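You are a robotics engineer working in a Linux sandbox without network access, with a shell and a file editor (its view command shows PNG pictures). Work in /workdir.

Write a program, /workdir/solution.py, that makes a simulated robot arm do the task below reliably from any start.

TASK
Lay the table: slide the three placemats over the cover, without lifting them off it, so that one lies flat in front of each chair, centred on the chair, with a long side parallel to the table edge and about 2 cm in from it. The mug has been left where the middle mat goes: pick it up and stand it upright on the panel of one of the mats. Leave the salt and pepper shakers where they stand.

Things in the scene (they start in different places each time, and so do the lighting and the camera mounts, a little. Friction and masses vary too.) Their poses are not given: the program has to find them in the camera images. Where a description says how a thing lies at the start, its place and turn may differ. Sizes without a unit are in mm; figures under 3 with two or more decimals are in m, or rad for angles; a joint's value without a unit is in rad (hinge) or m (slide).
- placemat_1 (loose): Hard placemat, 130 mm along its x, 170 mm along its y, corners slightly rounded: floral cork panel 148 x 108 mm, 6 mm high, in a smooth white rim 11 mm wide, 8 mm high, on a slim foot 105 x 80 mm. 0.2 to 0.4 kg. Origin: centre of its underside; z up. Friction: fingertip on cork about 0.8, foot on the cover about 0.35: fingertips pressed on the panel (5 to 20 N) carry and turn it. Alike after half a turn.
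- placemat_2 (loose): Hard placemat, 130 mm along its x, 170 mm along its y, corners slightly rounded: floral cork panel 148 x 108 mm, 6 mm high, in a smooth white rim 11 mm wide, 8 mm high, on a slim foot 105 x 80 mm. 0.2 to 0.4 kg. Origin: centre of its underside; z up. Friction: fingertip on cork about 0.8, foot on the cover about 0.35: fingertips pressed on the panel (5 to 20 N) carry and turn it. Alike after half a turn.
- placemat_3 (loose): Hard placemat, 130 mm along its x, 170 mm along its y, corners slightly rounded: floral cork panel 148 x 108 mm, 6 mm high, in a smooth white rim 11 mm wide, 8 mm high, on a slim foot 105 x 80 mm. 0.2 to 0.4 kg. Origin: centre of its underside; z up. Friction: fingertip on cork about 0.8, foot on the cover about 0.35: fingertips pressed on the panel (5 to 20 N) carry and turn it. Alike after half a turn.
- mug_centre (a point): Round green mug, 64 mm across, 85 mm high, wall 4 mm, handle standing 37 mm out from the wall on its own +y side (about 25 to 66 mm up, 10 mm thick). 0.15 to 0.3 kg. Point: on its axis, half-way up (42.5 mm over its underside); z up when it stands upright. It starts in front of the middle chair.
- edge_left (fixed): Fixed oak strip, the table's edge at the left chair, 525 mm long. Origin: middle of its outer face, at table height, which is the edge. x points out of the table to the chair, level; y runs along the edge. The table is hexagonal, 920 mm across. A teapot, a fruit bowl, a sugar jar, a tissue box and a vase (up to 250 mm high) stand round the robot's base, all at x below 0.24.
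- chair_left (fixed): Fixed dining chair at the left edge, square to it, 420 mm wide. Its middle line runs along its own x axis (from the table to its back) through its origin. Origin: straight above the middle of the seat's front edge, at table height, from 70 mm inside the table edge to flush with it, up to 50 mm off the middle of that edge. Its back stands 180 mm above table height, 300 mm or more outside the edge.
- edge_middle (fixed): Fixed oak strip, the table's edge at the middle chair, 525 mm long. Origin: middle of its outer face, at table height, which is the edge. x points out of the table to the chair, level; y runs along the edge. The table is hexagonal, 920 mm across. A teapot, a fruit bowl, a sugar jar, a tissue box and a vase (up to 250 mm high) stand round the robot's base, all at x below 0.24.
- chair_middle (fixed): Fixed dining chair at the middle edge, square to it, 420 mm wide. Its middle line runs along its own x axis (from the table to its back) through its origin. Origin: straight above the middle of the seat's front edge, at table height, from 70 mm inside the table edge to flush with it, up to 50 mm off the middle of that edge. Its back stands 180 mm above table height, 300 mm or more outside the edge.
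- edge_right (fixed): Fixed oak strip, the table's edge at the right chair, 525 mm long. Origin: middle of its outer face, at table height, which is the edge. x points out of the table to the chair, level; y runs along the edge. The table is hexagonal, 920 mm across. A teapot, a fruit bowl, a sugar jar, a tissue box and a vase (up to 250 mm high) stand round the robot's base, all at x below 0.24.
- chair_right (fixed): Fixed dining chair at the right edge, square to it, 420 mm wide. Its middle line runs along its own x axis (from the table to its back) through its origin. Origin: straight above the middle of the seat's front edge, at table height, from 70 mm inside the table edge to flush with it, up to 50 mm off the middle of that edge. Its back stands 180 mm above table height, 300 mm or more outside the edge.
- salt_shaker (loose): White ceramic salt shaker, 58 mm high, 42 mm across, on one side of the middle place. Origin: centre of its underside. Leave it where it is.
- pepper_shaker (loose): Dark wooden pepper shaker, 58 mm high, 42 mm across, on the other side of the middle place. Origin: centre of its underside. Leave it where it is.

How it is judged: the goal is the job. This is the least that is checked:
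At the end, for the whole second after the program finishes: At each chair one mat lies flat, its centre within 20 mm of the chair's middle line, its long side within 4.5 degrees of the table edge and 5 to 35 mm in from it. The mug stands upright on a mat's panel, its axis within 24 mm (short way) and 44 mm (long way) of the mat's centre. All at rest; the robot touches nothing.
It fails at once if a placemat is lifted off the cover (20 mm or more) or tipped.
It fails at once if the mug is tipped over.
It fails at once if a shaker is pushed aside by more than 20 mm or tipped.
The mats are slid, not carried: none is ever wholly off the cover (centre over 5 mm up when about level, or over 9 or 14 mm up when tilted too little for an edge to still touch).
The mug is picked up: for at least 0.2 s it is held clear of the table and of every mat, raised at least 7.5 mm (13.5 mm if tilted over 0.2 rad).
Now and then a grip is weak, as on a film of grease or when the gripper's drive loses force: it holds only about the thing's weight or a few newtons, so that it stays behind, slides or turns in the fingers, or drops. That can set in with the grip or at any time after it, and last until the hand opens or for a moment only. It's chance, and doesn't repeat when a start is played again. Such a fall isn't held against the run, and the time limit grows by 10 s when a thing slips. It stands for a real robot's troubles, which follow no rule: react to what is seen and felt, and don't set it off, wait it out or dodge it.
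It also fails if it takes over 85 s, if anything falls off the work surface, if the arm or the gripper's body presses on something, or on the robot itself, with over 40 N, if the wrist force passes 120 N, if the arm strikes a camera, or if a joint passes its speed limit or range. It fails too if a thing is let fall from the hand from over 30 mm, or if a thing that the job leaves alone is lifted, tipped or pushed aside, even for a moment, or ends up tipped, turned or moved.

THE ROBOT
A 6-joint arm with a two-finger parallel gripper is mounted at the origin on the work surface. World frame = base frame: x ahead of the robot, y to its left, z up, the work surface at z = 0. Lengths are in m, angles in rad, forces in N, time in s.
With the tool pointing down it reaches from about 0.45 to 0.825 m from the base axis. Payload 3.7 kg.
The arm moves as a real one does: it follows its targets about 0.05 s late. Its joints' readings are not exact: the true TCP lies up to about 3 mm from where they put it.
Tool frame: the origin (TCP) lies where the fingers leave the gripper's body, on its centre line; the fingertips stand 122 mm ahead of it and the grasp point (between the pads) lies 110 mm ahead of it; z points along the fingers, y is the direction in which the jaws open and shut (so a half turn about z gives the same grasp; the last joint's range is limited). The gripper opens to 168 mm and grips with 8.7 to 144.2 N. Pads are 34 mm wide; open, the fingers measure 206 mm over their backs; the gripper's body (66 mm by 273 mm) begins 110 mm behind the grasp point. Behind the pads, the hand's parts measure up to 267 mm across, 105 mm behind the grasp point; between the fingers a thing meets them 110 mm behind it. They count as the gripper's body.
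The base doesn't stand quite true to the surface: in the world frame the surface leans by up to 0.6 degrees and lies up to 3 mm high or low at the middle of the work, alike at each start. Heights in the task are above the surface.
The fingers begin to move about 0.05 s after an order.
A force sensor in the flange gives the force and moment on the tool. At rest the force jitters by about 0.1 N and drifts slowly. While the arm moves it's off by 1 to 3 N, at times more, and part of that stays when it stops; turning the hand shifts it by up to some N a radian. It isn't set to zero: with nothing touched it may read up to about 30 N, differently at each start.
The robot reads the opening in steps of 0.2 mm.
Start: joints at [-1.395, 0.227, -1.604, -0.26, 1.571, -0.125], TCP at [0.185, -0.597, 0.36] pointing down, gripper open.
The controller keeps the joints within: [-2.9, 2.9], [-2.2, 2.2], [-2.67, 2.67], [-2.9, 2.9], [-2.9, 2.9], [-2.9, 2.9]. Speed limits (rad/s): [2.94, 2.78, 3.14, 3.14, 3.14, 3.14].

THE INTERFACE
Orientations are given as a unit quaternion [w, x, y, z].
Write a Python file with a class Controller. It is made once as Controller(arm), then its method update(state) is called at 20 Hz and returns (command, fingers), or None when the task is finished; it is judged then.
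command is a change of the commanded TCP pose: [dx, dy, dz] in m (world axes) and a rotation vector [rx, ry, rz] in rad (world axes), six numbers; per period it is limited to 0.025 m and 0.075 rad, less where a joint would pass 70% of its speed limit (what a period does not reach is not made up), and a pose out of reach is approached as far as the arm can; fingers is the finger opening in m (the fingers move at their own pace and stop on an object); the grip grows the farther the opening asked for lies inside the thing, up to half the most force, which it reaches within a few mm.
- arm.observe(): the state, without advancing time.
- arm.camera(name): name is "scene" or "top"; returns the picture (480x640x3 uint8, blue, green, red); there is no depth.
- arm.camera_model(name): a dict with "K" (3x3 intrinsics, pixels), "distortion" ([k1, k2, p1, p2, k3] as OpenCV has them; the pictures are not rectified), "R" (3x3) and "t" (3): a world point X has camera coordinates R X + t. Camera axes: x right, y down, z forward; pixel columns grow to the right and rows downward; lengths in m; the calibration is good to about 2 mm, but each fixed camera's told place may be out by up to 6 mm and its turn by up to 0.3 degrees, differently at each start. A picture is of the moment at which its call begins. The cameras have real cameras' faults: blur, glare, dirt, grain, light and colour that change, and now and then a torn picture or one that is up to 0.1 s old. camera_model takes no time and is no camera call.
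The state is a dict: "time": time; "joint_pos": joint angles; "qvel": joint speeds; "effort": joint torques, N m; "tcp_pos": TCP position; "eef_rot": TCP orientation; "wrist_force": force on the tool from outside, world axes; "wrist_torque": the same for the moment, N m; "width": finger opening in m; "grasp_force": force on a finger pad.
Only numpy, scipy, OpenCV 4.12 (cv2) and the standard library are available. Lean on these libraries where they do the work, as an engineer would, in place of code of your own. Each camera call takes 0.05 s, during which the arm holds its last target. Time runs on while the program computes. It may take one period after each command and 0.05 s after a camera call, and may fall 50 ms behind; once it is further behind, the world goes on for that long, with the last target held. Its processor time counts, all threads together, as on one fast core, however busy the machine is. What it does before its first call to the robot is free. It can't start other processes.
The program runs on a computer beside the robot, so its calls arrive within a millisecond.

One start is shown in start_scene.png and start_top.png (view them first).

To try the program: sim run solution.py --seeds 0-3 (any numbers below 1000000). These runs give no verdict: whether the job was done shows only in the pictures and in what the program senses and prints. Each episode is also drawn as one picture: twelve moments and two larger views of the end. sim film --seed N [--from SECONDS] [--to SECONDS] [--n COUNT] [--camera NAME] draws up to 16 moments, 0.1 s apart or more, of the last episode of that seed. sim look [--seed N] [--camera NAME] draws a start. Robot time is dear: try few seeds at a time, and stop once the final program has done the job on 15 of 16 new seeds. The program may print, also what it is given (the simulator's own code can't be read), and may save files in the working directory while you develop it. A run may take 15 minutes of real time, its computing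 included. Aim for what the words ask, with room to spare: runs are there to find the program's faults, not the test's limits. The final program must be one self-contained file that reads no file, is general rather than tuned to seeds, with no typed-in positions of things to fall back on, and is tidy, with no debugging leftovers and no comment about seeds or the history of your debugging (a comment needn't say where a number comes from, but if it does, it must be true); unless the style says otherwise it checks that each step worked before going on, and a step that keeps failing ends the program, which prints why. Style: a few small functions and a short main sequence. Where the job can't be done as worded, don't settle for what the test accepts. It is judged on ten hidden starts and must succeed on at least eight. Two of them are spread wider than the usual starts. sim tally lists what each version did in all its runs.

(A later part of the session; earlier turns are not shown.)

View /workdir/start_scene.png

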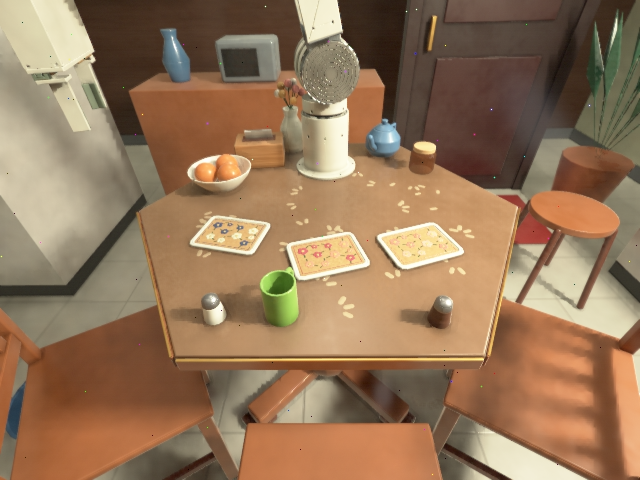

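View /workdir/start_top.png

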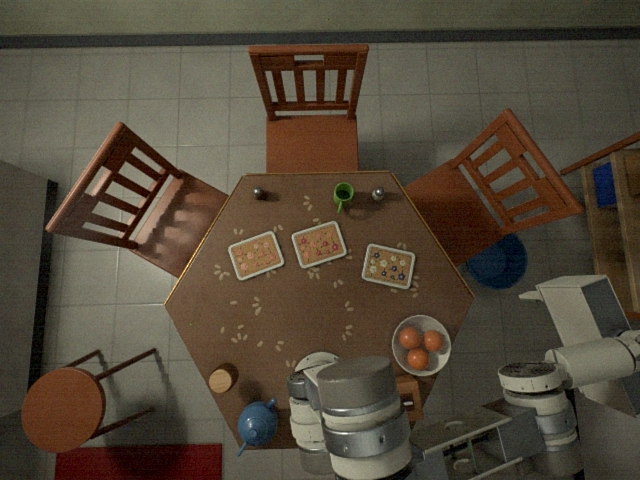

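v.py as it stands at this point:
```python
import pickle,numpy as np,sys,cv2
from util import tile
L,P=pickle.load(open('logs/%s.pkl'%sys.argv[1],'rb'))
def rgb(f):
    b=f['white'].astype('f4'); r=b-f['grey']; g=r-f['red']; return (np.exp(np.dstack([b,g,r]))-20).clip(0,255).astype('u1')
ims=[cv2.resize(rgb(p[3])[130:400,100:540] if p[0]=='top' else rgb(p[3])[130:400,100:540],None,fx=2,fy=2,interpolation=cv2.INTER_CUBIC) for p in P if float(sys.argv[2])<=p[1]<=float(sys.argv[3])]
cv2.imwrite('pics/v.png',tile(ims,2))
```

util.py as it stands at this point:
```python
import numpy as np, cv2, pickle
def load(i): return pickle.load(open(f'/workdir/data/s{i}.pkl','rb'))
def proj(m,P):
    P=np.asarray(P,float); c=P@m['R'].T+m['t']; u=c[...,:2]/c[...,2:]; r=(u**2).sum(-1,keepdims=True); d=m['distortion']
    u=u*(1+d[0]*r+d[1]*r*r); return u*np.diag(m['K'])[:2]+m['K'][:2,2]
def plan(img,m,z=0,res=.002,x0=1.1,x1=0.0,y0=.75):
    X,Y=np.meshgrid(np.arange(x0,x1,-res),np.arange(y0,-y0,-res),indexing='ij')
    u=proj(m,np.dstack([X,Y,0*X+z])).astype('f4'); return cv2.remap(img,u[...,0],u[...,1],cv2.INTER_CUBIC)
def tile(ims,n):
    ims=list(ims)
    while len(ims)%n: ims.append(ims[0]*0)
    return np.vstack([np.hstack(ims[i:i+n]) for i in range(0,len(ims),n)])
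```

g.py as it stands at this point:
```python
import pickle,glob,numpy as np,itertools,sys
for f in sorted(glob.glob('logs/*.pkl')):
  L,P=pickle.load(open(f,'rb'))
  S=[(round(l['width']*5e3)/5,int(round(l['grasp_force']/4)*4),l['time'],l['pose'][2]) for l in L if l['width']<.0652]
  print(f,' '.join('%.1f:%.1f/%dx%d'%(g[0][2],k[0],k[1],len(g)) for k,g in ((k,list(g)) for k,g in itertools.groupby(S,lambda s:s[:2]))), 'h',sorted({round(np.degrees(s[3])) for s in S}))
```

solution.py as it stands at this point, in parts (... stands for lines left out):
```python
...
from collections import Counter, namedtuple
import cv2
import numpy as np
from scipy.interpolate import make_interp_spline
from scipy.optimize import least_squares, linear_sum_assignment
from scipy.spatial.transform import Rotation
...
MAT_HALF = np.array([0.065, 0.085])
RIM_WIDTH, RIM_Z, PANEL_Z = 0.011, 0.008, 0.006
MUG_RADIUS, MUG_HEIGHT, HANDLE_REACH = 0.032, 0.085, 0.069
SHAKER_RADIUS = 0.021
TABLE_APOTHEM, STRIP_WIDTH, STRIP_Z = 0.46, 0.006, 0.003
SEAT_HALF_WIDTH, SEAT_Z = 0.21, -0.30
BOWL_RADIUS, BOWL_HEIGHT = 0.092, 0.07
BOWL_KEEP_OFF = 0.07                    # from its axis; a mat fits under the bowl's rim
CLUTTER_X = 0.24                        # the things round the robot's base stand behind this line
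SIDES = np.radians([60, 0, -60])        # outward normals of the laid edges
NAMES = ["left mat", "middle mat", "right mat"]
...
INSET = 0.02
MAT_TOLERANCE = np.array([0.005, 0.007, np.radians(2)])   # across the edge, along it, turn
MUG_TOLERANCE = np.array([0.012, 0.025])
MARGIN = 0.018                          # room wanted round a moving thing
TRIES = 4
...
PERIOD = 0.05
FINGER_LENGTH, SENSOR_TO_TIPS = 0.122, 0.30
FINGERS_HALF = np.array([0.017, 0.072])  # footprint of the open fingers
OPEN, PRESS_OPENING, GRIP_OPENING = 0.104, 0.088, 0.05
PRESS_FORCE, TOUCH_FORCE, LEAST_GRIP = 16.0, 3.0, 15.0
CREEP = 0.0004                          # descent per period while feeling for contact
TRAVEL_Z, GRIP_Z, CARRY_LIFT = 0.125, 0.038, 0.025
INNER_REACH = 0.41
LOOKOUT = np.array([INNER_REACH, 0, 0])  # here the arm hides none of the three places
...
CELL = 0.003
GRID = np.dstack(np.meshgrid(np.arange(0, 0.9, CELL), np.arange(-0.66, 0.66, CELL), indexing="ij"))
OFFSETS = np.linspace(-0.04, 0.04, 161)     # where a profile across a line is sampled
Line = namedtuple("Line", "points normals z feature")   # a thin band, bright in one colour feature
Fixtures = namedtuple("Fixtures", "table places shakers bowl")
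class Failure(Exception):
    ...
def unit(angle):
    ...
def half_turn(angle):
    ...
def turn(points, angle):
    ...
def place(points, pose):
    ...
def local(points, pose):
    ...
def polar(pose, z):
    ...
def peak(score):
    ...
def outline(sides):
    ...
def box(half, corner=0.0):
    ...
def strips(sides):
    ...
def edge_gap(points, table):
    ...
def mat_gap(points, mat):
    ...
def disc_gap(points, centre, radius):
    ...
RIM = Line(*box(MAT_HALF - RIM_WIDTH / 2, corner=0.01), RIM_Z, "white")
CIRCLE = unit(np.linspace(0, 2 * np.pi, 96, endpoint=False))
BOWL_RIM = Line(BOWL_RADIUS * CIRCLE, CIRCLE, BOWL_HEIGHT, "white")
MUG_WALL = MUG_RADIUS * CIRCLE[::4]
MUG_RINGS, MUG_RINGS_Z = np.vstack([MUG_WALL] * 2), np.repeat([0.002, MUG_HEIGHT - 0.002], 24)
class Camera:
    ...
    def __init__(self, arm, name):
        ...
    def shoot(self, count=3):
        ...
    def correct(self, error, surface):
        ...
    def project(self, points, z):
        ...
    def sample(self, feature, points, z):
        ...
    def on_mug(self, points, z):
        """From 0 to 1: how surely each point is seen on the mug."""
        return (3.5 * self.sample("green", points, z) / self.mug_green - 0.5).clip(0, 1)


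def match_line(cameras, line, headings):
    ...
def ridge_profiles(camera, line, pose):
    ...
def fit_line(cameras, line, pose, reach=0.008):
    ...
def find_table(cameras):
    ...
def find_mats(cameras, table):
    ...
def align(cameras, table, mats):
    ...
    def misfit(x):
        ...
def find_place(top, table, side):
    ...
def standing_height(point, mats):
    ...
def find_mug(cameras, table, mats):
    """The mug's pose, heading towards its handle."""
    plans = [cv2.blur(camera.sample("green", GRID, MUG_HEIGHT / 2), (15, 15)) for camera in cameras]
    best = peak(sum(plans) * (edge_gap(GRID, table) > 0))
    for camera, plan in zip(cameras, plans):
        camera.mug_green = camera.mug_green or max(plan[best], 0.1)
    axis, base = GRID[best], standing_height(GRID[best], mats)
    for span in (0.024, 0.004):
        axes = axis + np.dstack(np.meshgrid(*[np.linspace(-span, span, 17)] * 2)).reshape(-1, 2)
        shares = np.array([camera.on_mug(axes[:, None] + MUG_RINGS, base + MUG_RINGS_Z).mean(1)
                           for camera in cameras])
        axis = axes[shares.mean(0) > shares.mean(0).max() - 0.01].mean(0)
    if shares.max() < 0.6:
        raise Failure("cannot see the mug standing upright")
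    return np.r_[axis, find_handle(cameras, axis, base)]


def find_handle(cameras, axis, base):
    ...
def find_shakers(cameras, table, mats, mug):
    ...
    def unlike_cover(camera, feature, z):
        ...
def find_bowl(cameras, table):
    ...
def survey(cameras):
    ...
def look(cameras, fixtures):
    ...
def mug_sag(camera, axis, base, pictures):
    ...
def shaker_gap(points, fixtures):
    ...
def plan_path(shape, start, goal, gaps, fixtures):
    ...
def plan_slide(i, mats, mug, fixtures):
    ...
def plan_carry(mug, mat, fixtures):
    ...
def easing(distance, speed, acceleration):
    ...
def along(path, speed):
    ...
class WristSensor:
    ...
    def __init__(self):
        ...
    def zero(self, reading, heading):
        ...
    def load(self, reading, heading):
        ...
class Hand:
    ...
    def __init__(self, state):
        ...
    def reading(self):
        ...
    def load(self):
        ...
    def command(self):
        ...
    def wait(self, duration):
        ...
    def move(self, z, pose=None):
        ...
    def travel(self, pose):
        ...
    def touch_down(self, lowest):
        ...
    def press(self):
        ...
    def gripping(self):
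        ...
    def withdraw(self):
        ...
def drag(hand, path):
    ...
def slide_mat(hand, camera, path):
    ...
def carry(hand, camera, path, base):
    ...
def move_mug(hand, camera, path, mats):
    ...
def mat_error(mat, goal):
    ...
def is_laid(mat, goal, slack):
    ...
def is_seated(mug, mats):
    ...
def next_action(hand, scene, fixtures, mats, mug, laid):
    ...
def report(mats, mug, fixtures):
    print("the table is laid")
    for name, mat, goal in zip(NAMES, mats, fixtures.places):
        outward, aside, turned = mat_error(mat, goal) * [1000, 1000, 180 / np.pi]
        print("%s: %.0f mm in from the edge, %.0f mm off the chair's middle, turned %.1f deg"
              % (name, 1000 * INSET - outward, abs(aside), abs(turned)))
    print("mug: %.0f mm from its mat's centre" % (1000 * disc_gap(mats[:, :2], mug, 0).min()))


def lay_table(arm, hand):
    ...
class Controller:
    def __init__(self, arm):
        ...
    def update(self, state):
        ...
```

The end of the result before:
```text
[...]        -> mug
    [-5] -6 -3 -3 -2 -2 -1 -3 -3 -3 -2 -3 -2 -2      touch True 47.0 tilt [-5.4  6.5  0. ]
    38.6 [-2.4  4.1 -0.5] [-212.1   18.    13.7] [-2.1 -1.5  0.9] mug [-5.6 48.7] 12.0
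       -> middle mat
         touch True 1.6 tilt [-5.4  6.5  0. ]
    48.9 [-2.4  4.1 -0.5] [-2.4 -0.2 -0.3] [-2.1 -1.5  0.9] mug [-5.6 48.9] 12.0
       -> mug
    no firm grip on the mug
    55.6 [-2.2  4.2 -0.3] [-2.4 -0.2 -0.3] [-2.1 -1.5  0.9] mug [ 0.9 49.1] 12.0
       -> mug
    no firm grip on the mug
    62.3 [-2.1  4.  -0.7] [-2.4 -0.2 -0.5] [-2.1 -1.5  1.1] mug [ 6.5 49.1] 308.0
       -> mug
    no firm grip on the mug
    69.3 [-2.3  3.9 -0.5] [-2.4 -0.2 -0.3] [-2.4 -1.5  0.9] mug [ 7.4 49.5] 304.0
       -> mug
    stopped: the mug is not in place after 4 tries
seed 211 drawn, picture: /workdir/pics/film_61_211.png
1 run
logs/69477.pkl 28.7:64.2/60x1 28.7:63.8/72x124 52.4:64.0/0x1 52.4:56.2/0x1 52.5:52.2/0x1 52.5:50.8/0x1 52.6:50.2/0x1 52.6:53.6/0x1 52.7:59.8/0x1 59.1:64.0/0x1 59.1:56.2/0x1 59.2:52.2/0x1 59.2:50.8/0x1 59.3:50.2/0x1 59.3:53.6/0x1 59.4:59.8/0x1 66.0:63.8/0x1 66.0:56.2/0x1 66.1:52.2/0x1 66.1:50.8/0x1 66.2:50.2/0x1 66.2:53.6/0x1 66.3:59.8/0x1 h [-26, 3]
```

```bash
cd /workdir; python3 v.py 69477 38 49.5 ; python3 - <<'E'
import pickle,numpy as np,cv2
from util import tile
L,P=pickle.load(open('logs/69477.pkl','rb'))
def rgb(f):
    b=f['white'].astype('f4'); r=b-f['grey']; g=r-f['red']; return (np.exp(np.dstack([b,g,r]))-20).clip(0,255).astype('u1')
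S=[p for p in P if 25<p[1]<26 or 38<p[1]<39]
cv2.imwrite('pics/v.png',tile([cv2.resize(x[130:370,130:540],None,fx=2,fy=2) for p in S for x in (rgb(p[3]),cv2.cvtColor((p[3]['green'].astype('f4')*200+40).clip(0,255).astype('u1'),8))],2))
E
```

View /workdir/pics/v.png

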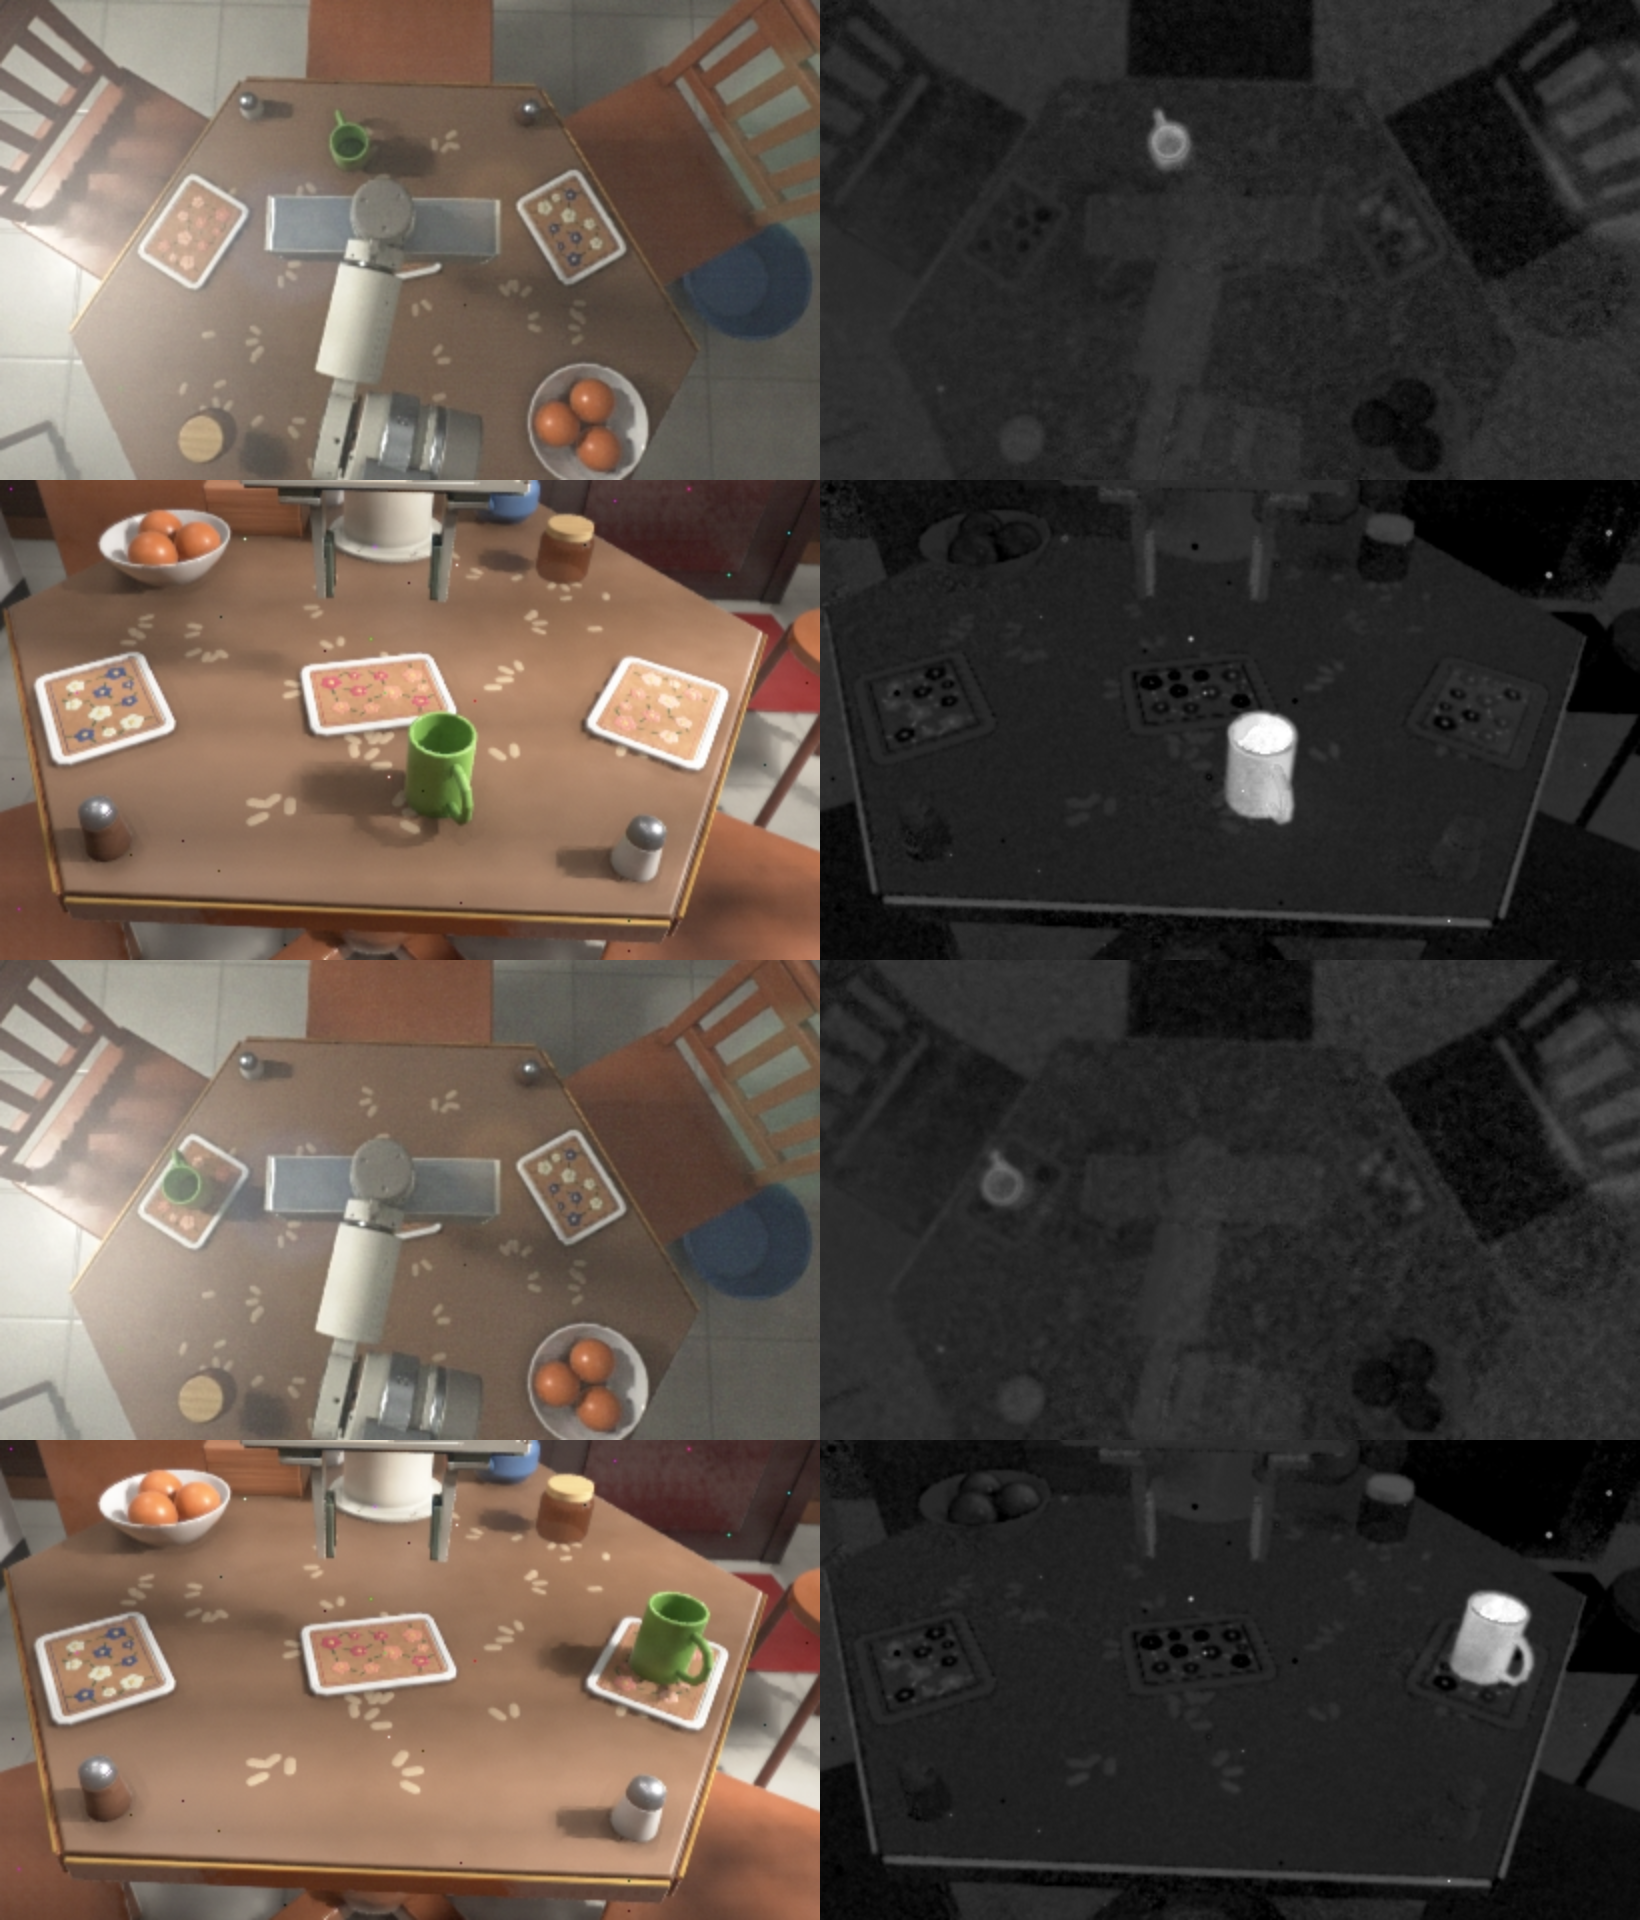

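```bash
cd /workdir; cp solution.py s1.py; python3 - <<'E'
s=open('solution.py').read()
i=s.index('    plans = [cv2.blur(camera.sample("green"'); j=s.index('    if shares.max() < 0.6')
s=s[:i]+'''    on_table = edge_gap(GRID, table) > 0
    for camera in cameras:
        if camera.mug_green is None:
            plan = cv2.blur(camera.sample("green", GRID, MUG_HEIGHT / 2), (15, 15))
            camera.mug_green = max(plan[on_table].max(), 0.1)
    green = sum(camera.on_mug(GRID, MUG_HEIGHT / 2) for camera in cameras)
    axis = GRID[peak(cv2.GaussianBlur(green, None, 8) * on_table)]
    for span in (0.06, 0.012, 0.003):
        base = standing_height(axis, mats)
        axes = axis + np.dstack(np.meshgrid(*[np.linspace(-span, span, 21)] * 2)).reshape(-1, 2)
        shares = np.array([camera.on_mug(axes[:, None] + MUG_RINGS, base + MUG_RINGS_Z).mean(1)
                           for camera in cameras])
        axis = axes[shares.mean(0) > shares.mean(0).max() - 0.01].mean(0)
'''+s[j:]
open('solution.py','w').write(s)
E
cat > c3.py <<'E'
import pickle,glob,numpy as np,solution as N,s1 as O
from util import load
np.set_printoptions(precision=1,suppress=True,linewidth=200)
class A:
    def __init__(s,d): s.d=d; s.i=0
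    def camera_model(s,n): return s.d[n+'_m']
a=A(load(0)); T=np.array([.27,0,0]); n=0; D=[]
for f in sorted(glob.glob('logs/*.pkl')):
 L,P=pickle.load(open(f,'rb')); CN=[N.Camera(a,k) for k in('top','scene')]; CO=[O.Camera(a,k) for k in('top','scene')]
 for i,p in enumerate(P[:-1]):
  if p[0]=='top' and i>0:
    for c,q in zip(CN+CO,P[i:i+2]*2): c.pose=q[2]; c.feature={k:v.astype('f4') for k,v in q[3].items()}
    M=N.find_mats(CN,T); new=N.find_mug(CN,T,M); old=O.find_mug(CO,T,M); d=(new-old)*[1e3,1e3,57.3]; d[2]=(d[2]+180)%360-180; n+=1
    sh=[c.on_mug((new[:2]+N.MUG_RINGS)[None],N.standing_height(new,M)+N.MUG_RINGS_Z).mean() for c in CN]; D.append(sh)
    if np.hypot(*d[:2])>2.5 or abs(d[2])>9: print(f,round(p[1]),d,'on mat',min((N.local(new[:2],m)*1e3 for m in M),key=np.linalg.norm),np.array(sh)*100)
print(n,np.min(D,0)*100,np.max(D,1).min())
E
python3 c3.py; python3 t2.py | grep -v bowl | cut -c1-34 | tr '\n' ';'
```

```text
logs/2782.pkl 0 [3.4 1.7 4. ] on mat [132.5  87.4] [88.4 62.5]
logs/2782.pkl 16 [3.6 2.4 4. ] on mat [134.4  85.4] [88.3 64.4]
logs/2782.pkl 31 [3.1 2.3 4. ] on mat [134.   85.3] [87.6 64. ]
logs/37087.pkl 0 [ 2.5 -0.4  4. ] on mat [171.3   2.8] [94.6 69.9]
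logs/42402.pkl 0 [ 2.7 -1.8 -4. ] on mat [ 10.7 163.1] [85.2 71. ]
logs/42402.pkl 16 [ 2.3 -1.8 -4. ] on mat [ 10.4 163. ] [79.9 71.7]
logs/42402.pkl 30 [ 2.3 -1.5 -4. ] on mat [ 10.3 163.3] [81.4 71.8]
logs/42402.pkl 43 [ 0.4 -2.6  4. ] on mat [-3.7  1.3] [72.2 73.6]
logs/42402.pkl 53 [ 0.3 -2.5  4. ] on mat [-3.7  1.3] [72.3 73.6]
logs/69477.pkl 39 [ 44.2 -22.6  12. ] on mat [-2.9 -0.7] [58.6 76.8]
logs/69477.pkl 49 [ 43.7 -22.2  12. ] on mat [-2.6 -0. ] [56.3 80.3]
logs/69477.pkl 56 [ 43.4 -23.7   0. ] on mat [ 2.5 -0.2] [57.8 74.4]
logs/69477.pkl 62 [ 44.7 -22.3  56. ] on mat [10.2 -0.5] [61.7 74.9]
logs/69477.pkl 69 [ 44.7 -22.3  56. ] on mat [10.6 -0.4] [57.8 75.7]
91 [56.3 52.6] 0.73642373
Traceback (most recent call last):
  File "/workdir/t2.py", line 19, in <module>
    sc=match_line(C,BOWL_RIM,np.zeros(1))[0]* (GRID[..., 0] < CLUTTER_X + 0.04); print('   bowl',fx.bowl.round(3),sc.max().round(1),sc[disc_gap(GRID,fx.bowl,.04)>0].max().round(1),'goal gap %.3f'%(mat_gap(fx.bowl,fx.places[2])-BOWL_FOOT),'start gap %.3f'%(mat_gap(fx.bowl,mats[2])-BOWL_FOOT),'shaker gap %.3f'%min(mat_gap(s,g)-.021 for s in fx.shakers for g in fx.places))
                                                                                                                                                                                                                                   ^^^^^^^^^
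NameError: name 'BOWL_FOOT' is not defined
```

```bash
cd /workdir; sed -i 's|(3.5 \* self.sample("green", points, z) / self.mug_green - 0.5)|(4.2 * self.sample("green", points, z) / self.mug_green - 0.5)|' solution.py; python3 c3.py; sed -i 's/BOWL_FOOT/BOWL_KEEP_OFF/g' t2.py; python3 t2.py | grep -v bowl | cut -c1-32 | tr '\n' ';'; echo; md5sum solution.py
cat > fmt.sh <<'E'
sed "s/ in from the edge//; s/ off the chair's middle//; s/peaks.*: {/{/; s/, [0-9.]* s of it while the program computed//" | grep -vE 'printed|run$|drawn' | tr -s ' ' | tr '\n' '|' | sed 's/|seed/\nseed/g'; echo
E
sim run solution.py --seeds 211 | bash fmt.sh; for r in 300-303 304-307; do sim run solution.py --seeds $r | bash fmt.sh; done
```

```text
logs/2782.pkl 0 [3.2 1.7 4. ] on mat [132.4  87.3] [96.3 67.6]
logs/2782.pkl 16 [3.  1.8 4. ] on mat [134.   84.7] [96.9 67.6]
logs/2782.pkl 31 [2.5 1.6 4. ] on mat [133.6  84.4] [95.9 68.1]
logs/69477.pkl 39 [ 43.1 -21.7  12. ] on mat [-2.7  0.7] [60.  88.4]
logs/69477.pkl 49 [ 43.1 -21.7  12. ] on mat [-2.6  0.7] [60.7 90.4]
logs/69477.pkl 56 [ 41.9 -23.2   0. ] on mat [2.2 1.3] [61.8 87. ]
logs/69477.pkl 62 [ 42.3 -22.4  56. ] on mat [8.9 1.5] [66.  84.1]
logs/69477.pkl 69 [ 41.2 -22.1  56. ] on mat [9.  2.7] [60.5 87.6]
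91 [60.  60.4] 0.8176804
0 152 [True, True, True, True] 1;1 280 [True, True, True, True] 1;2 116 [True, True, True, True] 1;3 0 [True, True, True, True] 1.0;4 180 [True, True, True, True] 1;5 328 [True, True, True, True] 1;6 264 [True, True, True, True] 1;7 264 [True, True, True, True] 1;8 116 [True, True, True, True] 1;9 236 [True, True, True, True] 1;10 28 [True, True, True, True] 1;11 140 [True, True, True, True] ;12 308 [True, True, True, True] ;13 80 [True, True, True, True] 1;
331d76579c38588a30ba0aa0fc1ca562  solution.py
seed 211: ran (49.95 s)| {'wrist_N': 19.45, 'joint_speed': 0.33}| the table is laid| left mat: 22 mm, 4 mm, turned 0.7 deg| middle mat: 23 mm, 0 mm, turned 0.3 deg| right mat: 22 mm, 2 mm, turned 0.9 deg| mug: 3 mm from its mat's centre|
seed 300: ran (53.07 s)| {'wrist_N': 21.48, 'joint_speed': 0.31}| the table is laid| left mat: 20 mm, 3 mm, turned 0.0 deg| middle mat: 21 mm, 1 mm, turned 0.0 deg| right mat: 19 mm, 1 mm, turned 0.5 deg| mug: 3 mm from its mat's centre
seed 301: ran (55.73 s)| {'wrist_N': 27.56, 'joint_speed': 0.33}| the table is laid| left mat: 20 mm, 3 mm, turned 0.8 deg| middle mat: 21 mm, 3 mm, turned 0.8 deg| right mat: 20 mm, 2 mm, turned 0.8 deg| mug: 3 mm from its mat's centre
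seed 302: ran (54.61 s)| {'wrist_N': 24.0, 'joint_speed': 0.31}| the table is laid| left mat: 20 mm, 1 mm, turned 0.5 deg| middle mat: 22 mm, 2 mm, turned 0.4 deg| right mat: 20 mm, 0 mm, turned 0.7 deg| mug: 9 mm from its mat's centre
seed 303: ran (50.23 s)| {'wrist_N': 19.89, 'joint_speed': 0.34}| the table is laid| left mat: 21 mm, 1 mm, turned 1.0 deg| middle mat: 20 mm, 1 mm, turned 0.6 deg| right mat: 23 mm, 0 mm, turned 0.6 deg| mug: 1 mm from its mat's centre|
seed 304: ran (56.18 s)| {'wrist_N': 26.39, 'joint_speed': 0.35}| the table is laid| left mat: 21 mm, 0 mm, turned 0.5 deg| middle mat: 21 mm, 1 mm, turned 0.3 deg| right mat: 20 mm, 1 mm, turned 0.9 deg| mug: 4 mm from its mat's centre
seed 305: ran (51.77 s)| {'wrist_N': 20.31, 'joint_speed': 0.31}| the table is laid| left mat: 19 mm, 1 mm, turned 0.7 deg| middle mat: 20 mm, 2 mm, turned 0.1 deg| right mat: 22 mm, 1 mm, turned 1.0 deg| mug: 5 mm from its mat's centre
seed 306: ran (54.75 s)| {'wrist_N': 25.15, 'joint_speed': 0.34}| the table is laid| left mat: 21 mm, 1 mm, turned 0.7 deg| middle mat: 19 mm, 0 mm, turned 0.7 deg| right mat: 20 mm, 0 mm, turned 0.4 deg| mug: 3 mm from its mat's centre
seed 307: ran (51.49 s)| {'wrist_N': 21.67, 'joint_speed': 0.32}| the table is laid| left mat: 17 mm, 1 mm, turned 0.6 deg| middle mat: 21 mm, 3 mm, turned 0.6 deg| right mat: 21 mm, 0 mm, turned 0.5 deg| mug: 4 mm from its mat's centre|
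```

```bash
cd /workdir; for r in 308-311 312-315; do sim run solution.py --seeds $r | bash fmt.sh; done; python3 - <<'E'
import cv2,glob,numpy as np
from util import tile
for j in (0,1):
  ims=[]
  for s in range(300+8*j,308+8*j):
    im=cv2.imread(glob.glob(f'pics/film_*_{s}.png')[0]); ims.append(np.hstack([cv2.resize(im[:225,:300],(400,300)),im[705:1005,100:500],cv2.resize(im[675:,600:],(400,300))]))
  cv2.imwrite(f'pics/end{j}.png',tile(ims,2))
E
sim tally | tail -30; md5sum solution.py
```

View /workdir/pics/end0.png

View /workdir/pics/end1.png

```text
seed 308: ran (54.18 s)| {'wrist_N': 21.85, 'joint_speed': 0.33}| the table is laid| left mat: 21 mm, 1 mm, turned 0.0 deg| middle mat: 19 mm, 0 mm, turned 0.0 deg| right mat: 20 mm, 1 mm, turned 0.0 deg| mug: 4 mm from its mat's centre
seed 309: ran (56.64 s)| {'wrist_N': 20.12, 'joint_speed': 0.33}| the table is laid| left mat: 20 mm, 1 mm, turned 0.7 deg| middle mat: 20 mm, 2 mm, turned 0.4 deg| right mat: 19 mm, 2 mm, turned 0.9 deg| mug: 4 mm from its mat's centre
seed 310: ran (53.73 s)| {'wrist_N': 21.04, 'joint_speed': 0.41}| the table is laid| left mat: 22 mm, 2 mm, turned 0.7 deg| middle mat: 21 mm, 1 mm, turned 0.3 deg| right mat: 21 mm, 1 mm, turned 0.9 deg| mug: 3 mm from its mat's centre
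seed 311: ran (56.63 s)| {'wrist_N': 27.3, 'joint_speed': 0.39}| the table is laid| left mat: 20 mm, 3 mm, turned 0.2 deg| middle mat: 20 mm, 0 mm, turned 0.6 deg| right mat: 20 mm, 1 mm, turned 0.9 deg| mug: 3 mm from its mat's centre|
seed 312: ran (53.18 s)| {'wrist_N': 27.99, 'joint_speed': 0.4}| the table is laid| left mat: 20 mm, 2 mm, turned 1.1 deg| middle mat: 22 mm, 1 mm, turned 0.0 deg| right mat: 22 mm, 1 mm, turned 1.4 deg| mug: 3 mm from its mat's centre
seed 313: ran (55.58 s)| {'wrist_N': 20.23, 'joint_speed': 0.38}| the table is laid| left mat: 19 mm, 1 mm, turned 0.5 deg| middle mat: 20 mm, 0 mm, turned 0.2 deg| right mat: 20 mm, 1 mm, turned 0.2 deg| mug: 5 mm from its mat's centre
seed 314: ran (52.43 s)| {'wrist_N': 20.7, 'joint_speed': 0.33}| the table is laid| left mat: 20 mm, 1 mm, turned 0.6 deg| middle mat: 21 mm, 0 mm, turned 0.6 deg| right mat: 20 mm, 1 mm, turned 0.7 deg| mug: 5 mm from its mat's centre
seed 315: ran (54.03 s)| {'wrist_N': 28.58, 'joint_speed': 0.34}| the table is laid| left mat: 21 mm, 0 mm, turned 1.0 deg| middle mat: 22 mm, 1 mm, turned 0.8 deg| right mat: 20 mm, 1 mm, turned 0.6 deg| mug: 1 mm from its mat's centre|
versions 1-5: 21 runs
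version 6, dbg.py: 2 runs, on seeds 6-7; peak wrist force 28 N, highest fall 0 mm, largest shift of a thing to be left alone 0 mm
version 7, dbg.py: 4 runs, on seeds 0-2,8; peak wrist force 29 N, highest fall 0 mm, largest shift of a thing to be left alone 0 mm
version 8, slip.py: 1 runs, on seeds 9; peak wrist force 27 N, highest fall 0 mm, largest shift of a thing to be left alone 0 mm
version 9, slip.py: 1 runs, on seeds 12; peak wrist force 29 N, highest fall 8 mm, largest shift of a thing to be left alone 0 mm
version 10, slip.py: 1 runs, on seeds 13; peak wrist force 28 N, highest fall 11 mm, largest shift of a thing to be left alone 0 mm
version 11, slip.py: 1 runs, on seeds 11; peak wrist force 26 N, highest fall 1 mm, largest shift of a thing to be left alone 0 mm
version 12, dbg.py: 3 runs, on seeds 12-13,105; peak wrist force 28 N, highest fall 0 mm, largest shift of a thing to be left alone 0 mm
version 13, solution.py: 8 runs, on seeds 100-107; peak wrist force 30 N, highest fall 0 mm, largest shift of a thing to be left alone 0 mm
version 14, dbg.py: 2 runs, on seeds 105,211; peak wrist force 28 N, highest fall 0 mm, largest shift of a thing to be left alone 0 mm
version 15, slip.py: 1 runs, on seeds 10; peak wrist force 24 N, highest fall 2 mm, largest shift of a thing to be left alone 0 mm
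version 16, solution.py: 16 runs, on seeds 200-215; peak wrist force 29 N, highest fall 0 mm, largest shift of a thing to be left alone 0 mm
version 17, solution.py as it stands: 17 runs, on seeds 211,300-315; peak wrist force 29 N, highest fall 0 mm, largest shift of a thing to be left alone 0 mm
331d76579c38588a30ba0aa0fc1ca562  solution.py
```

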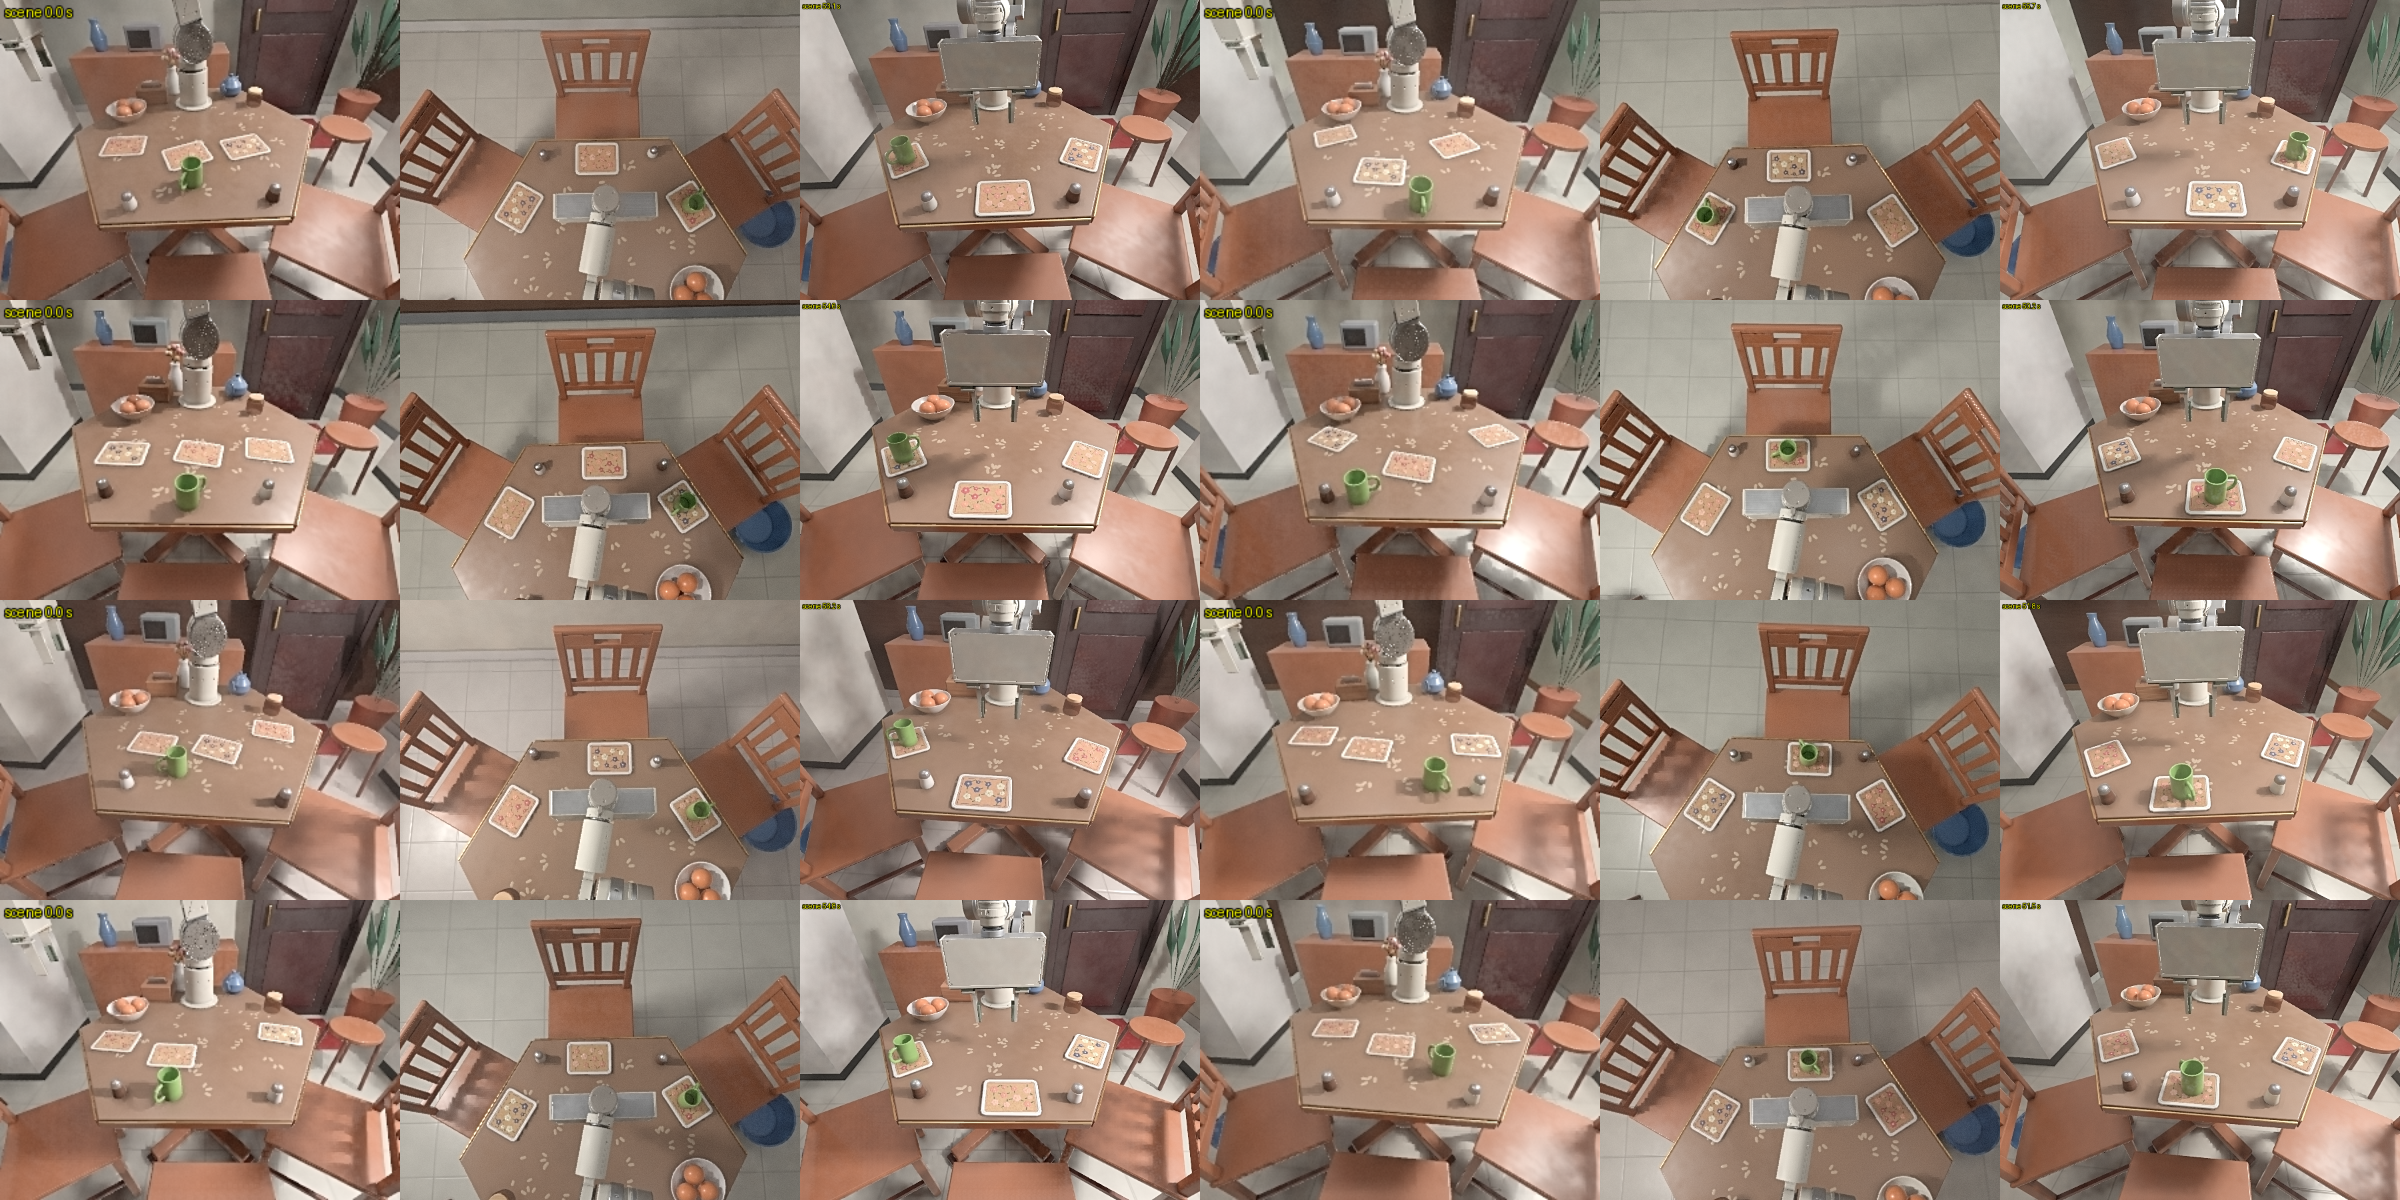

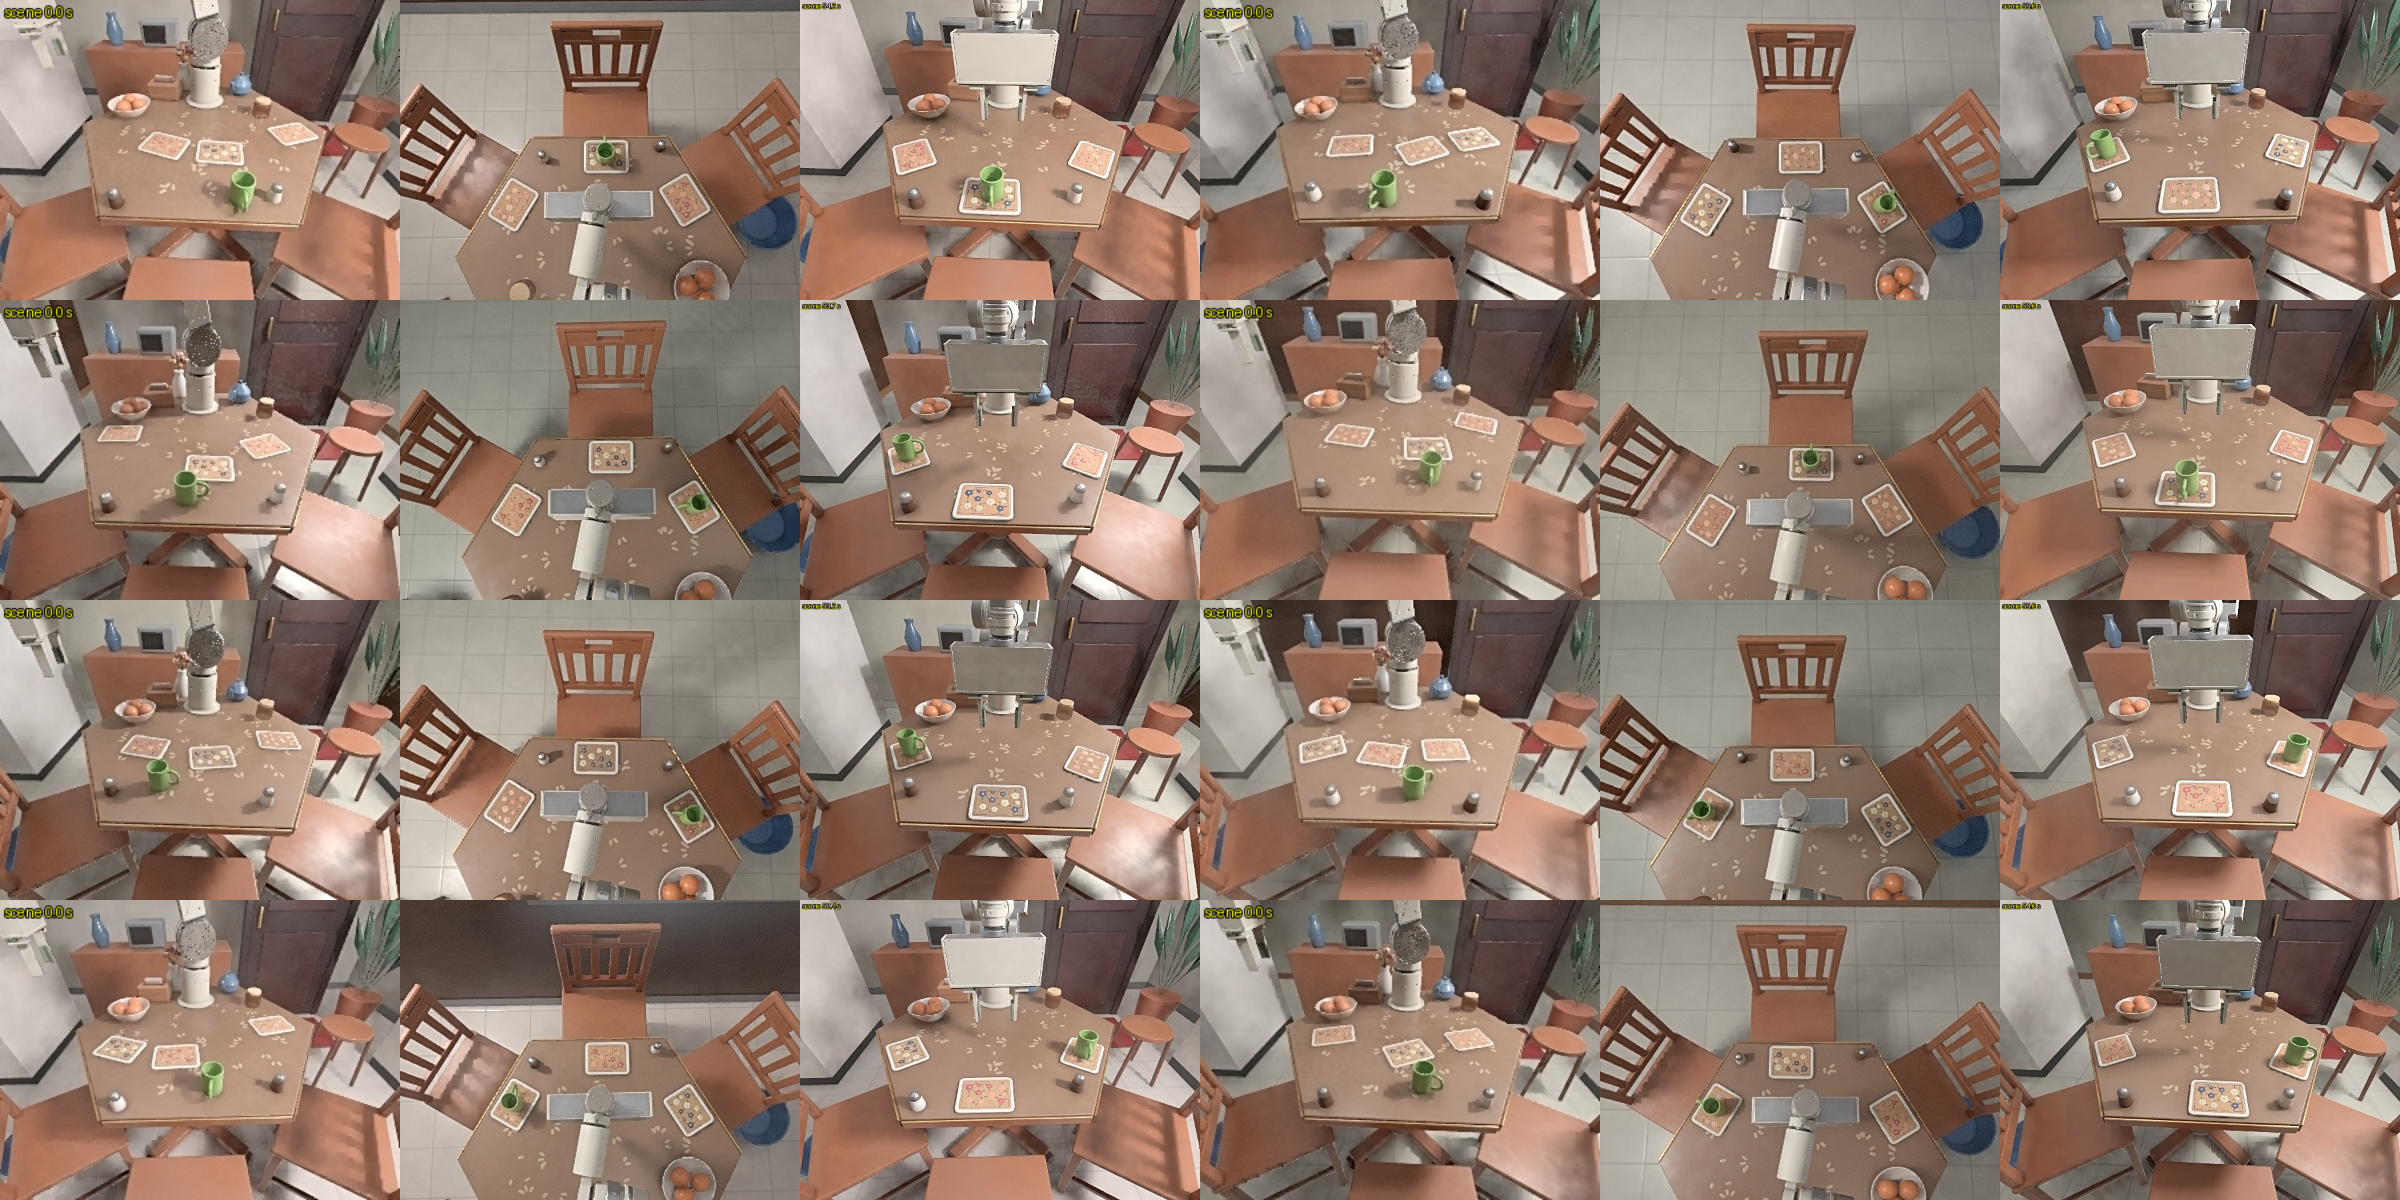

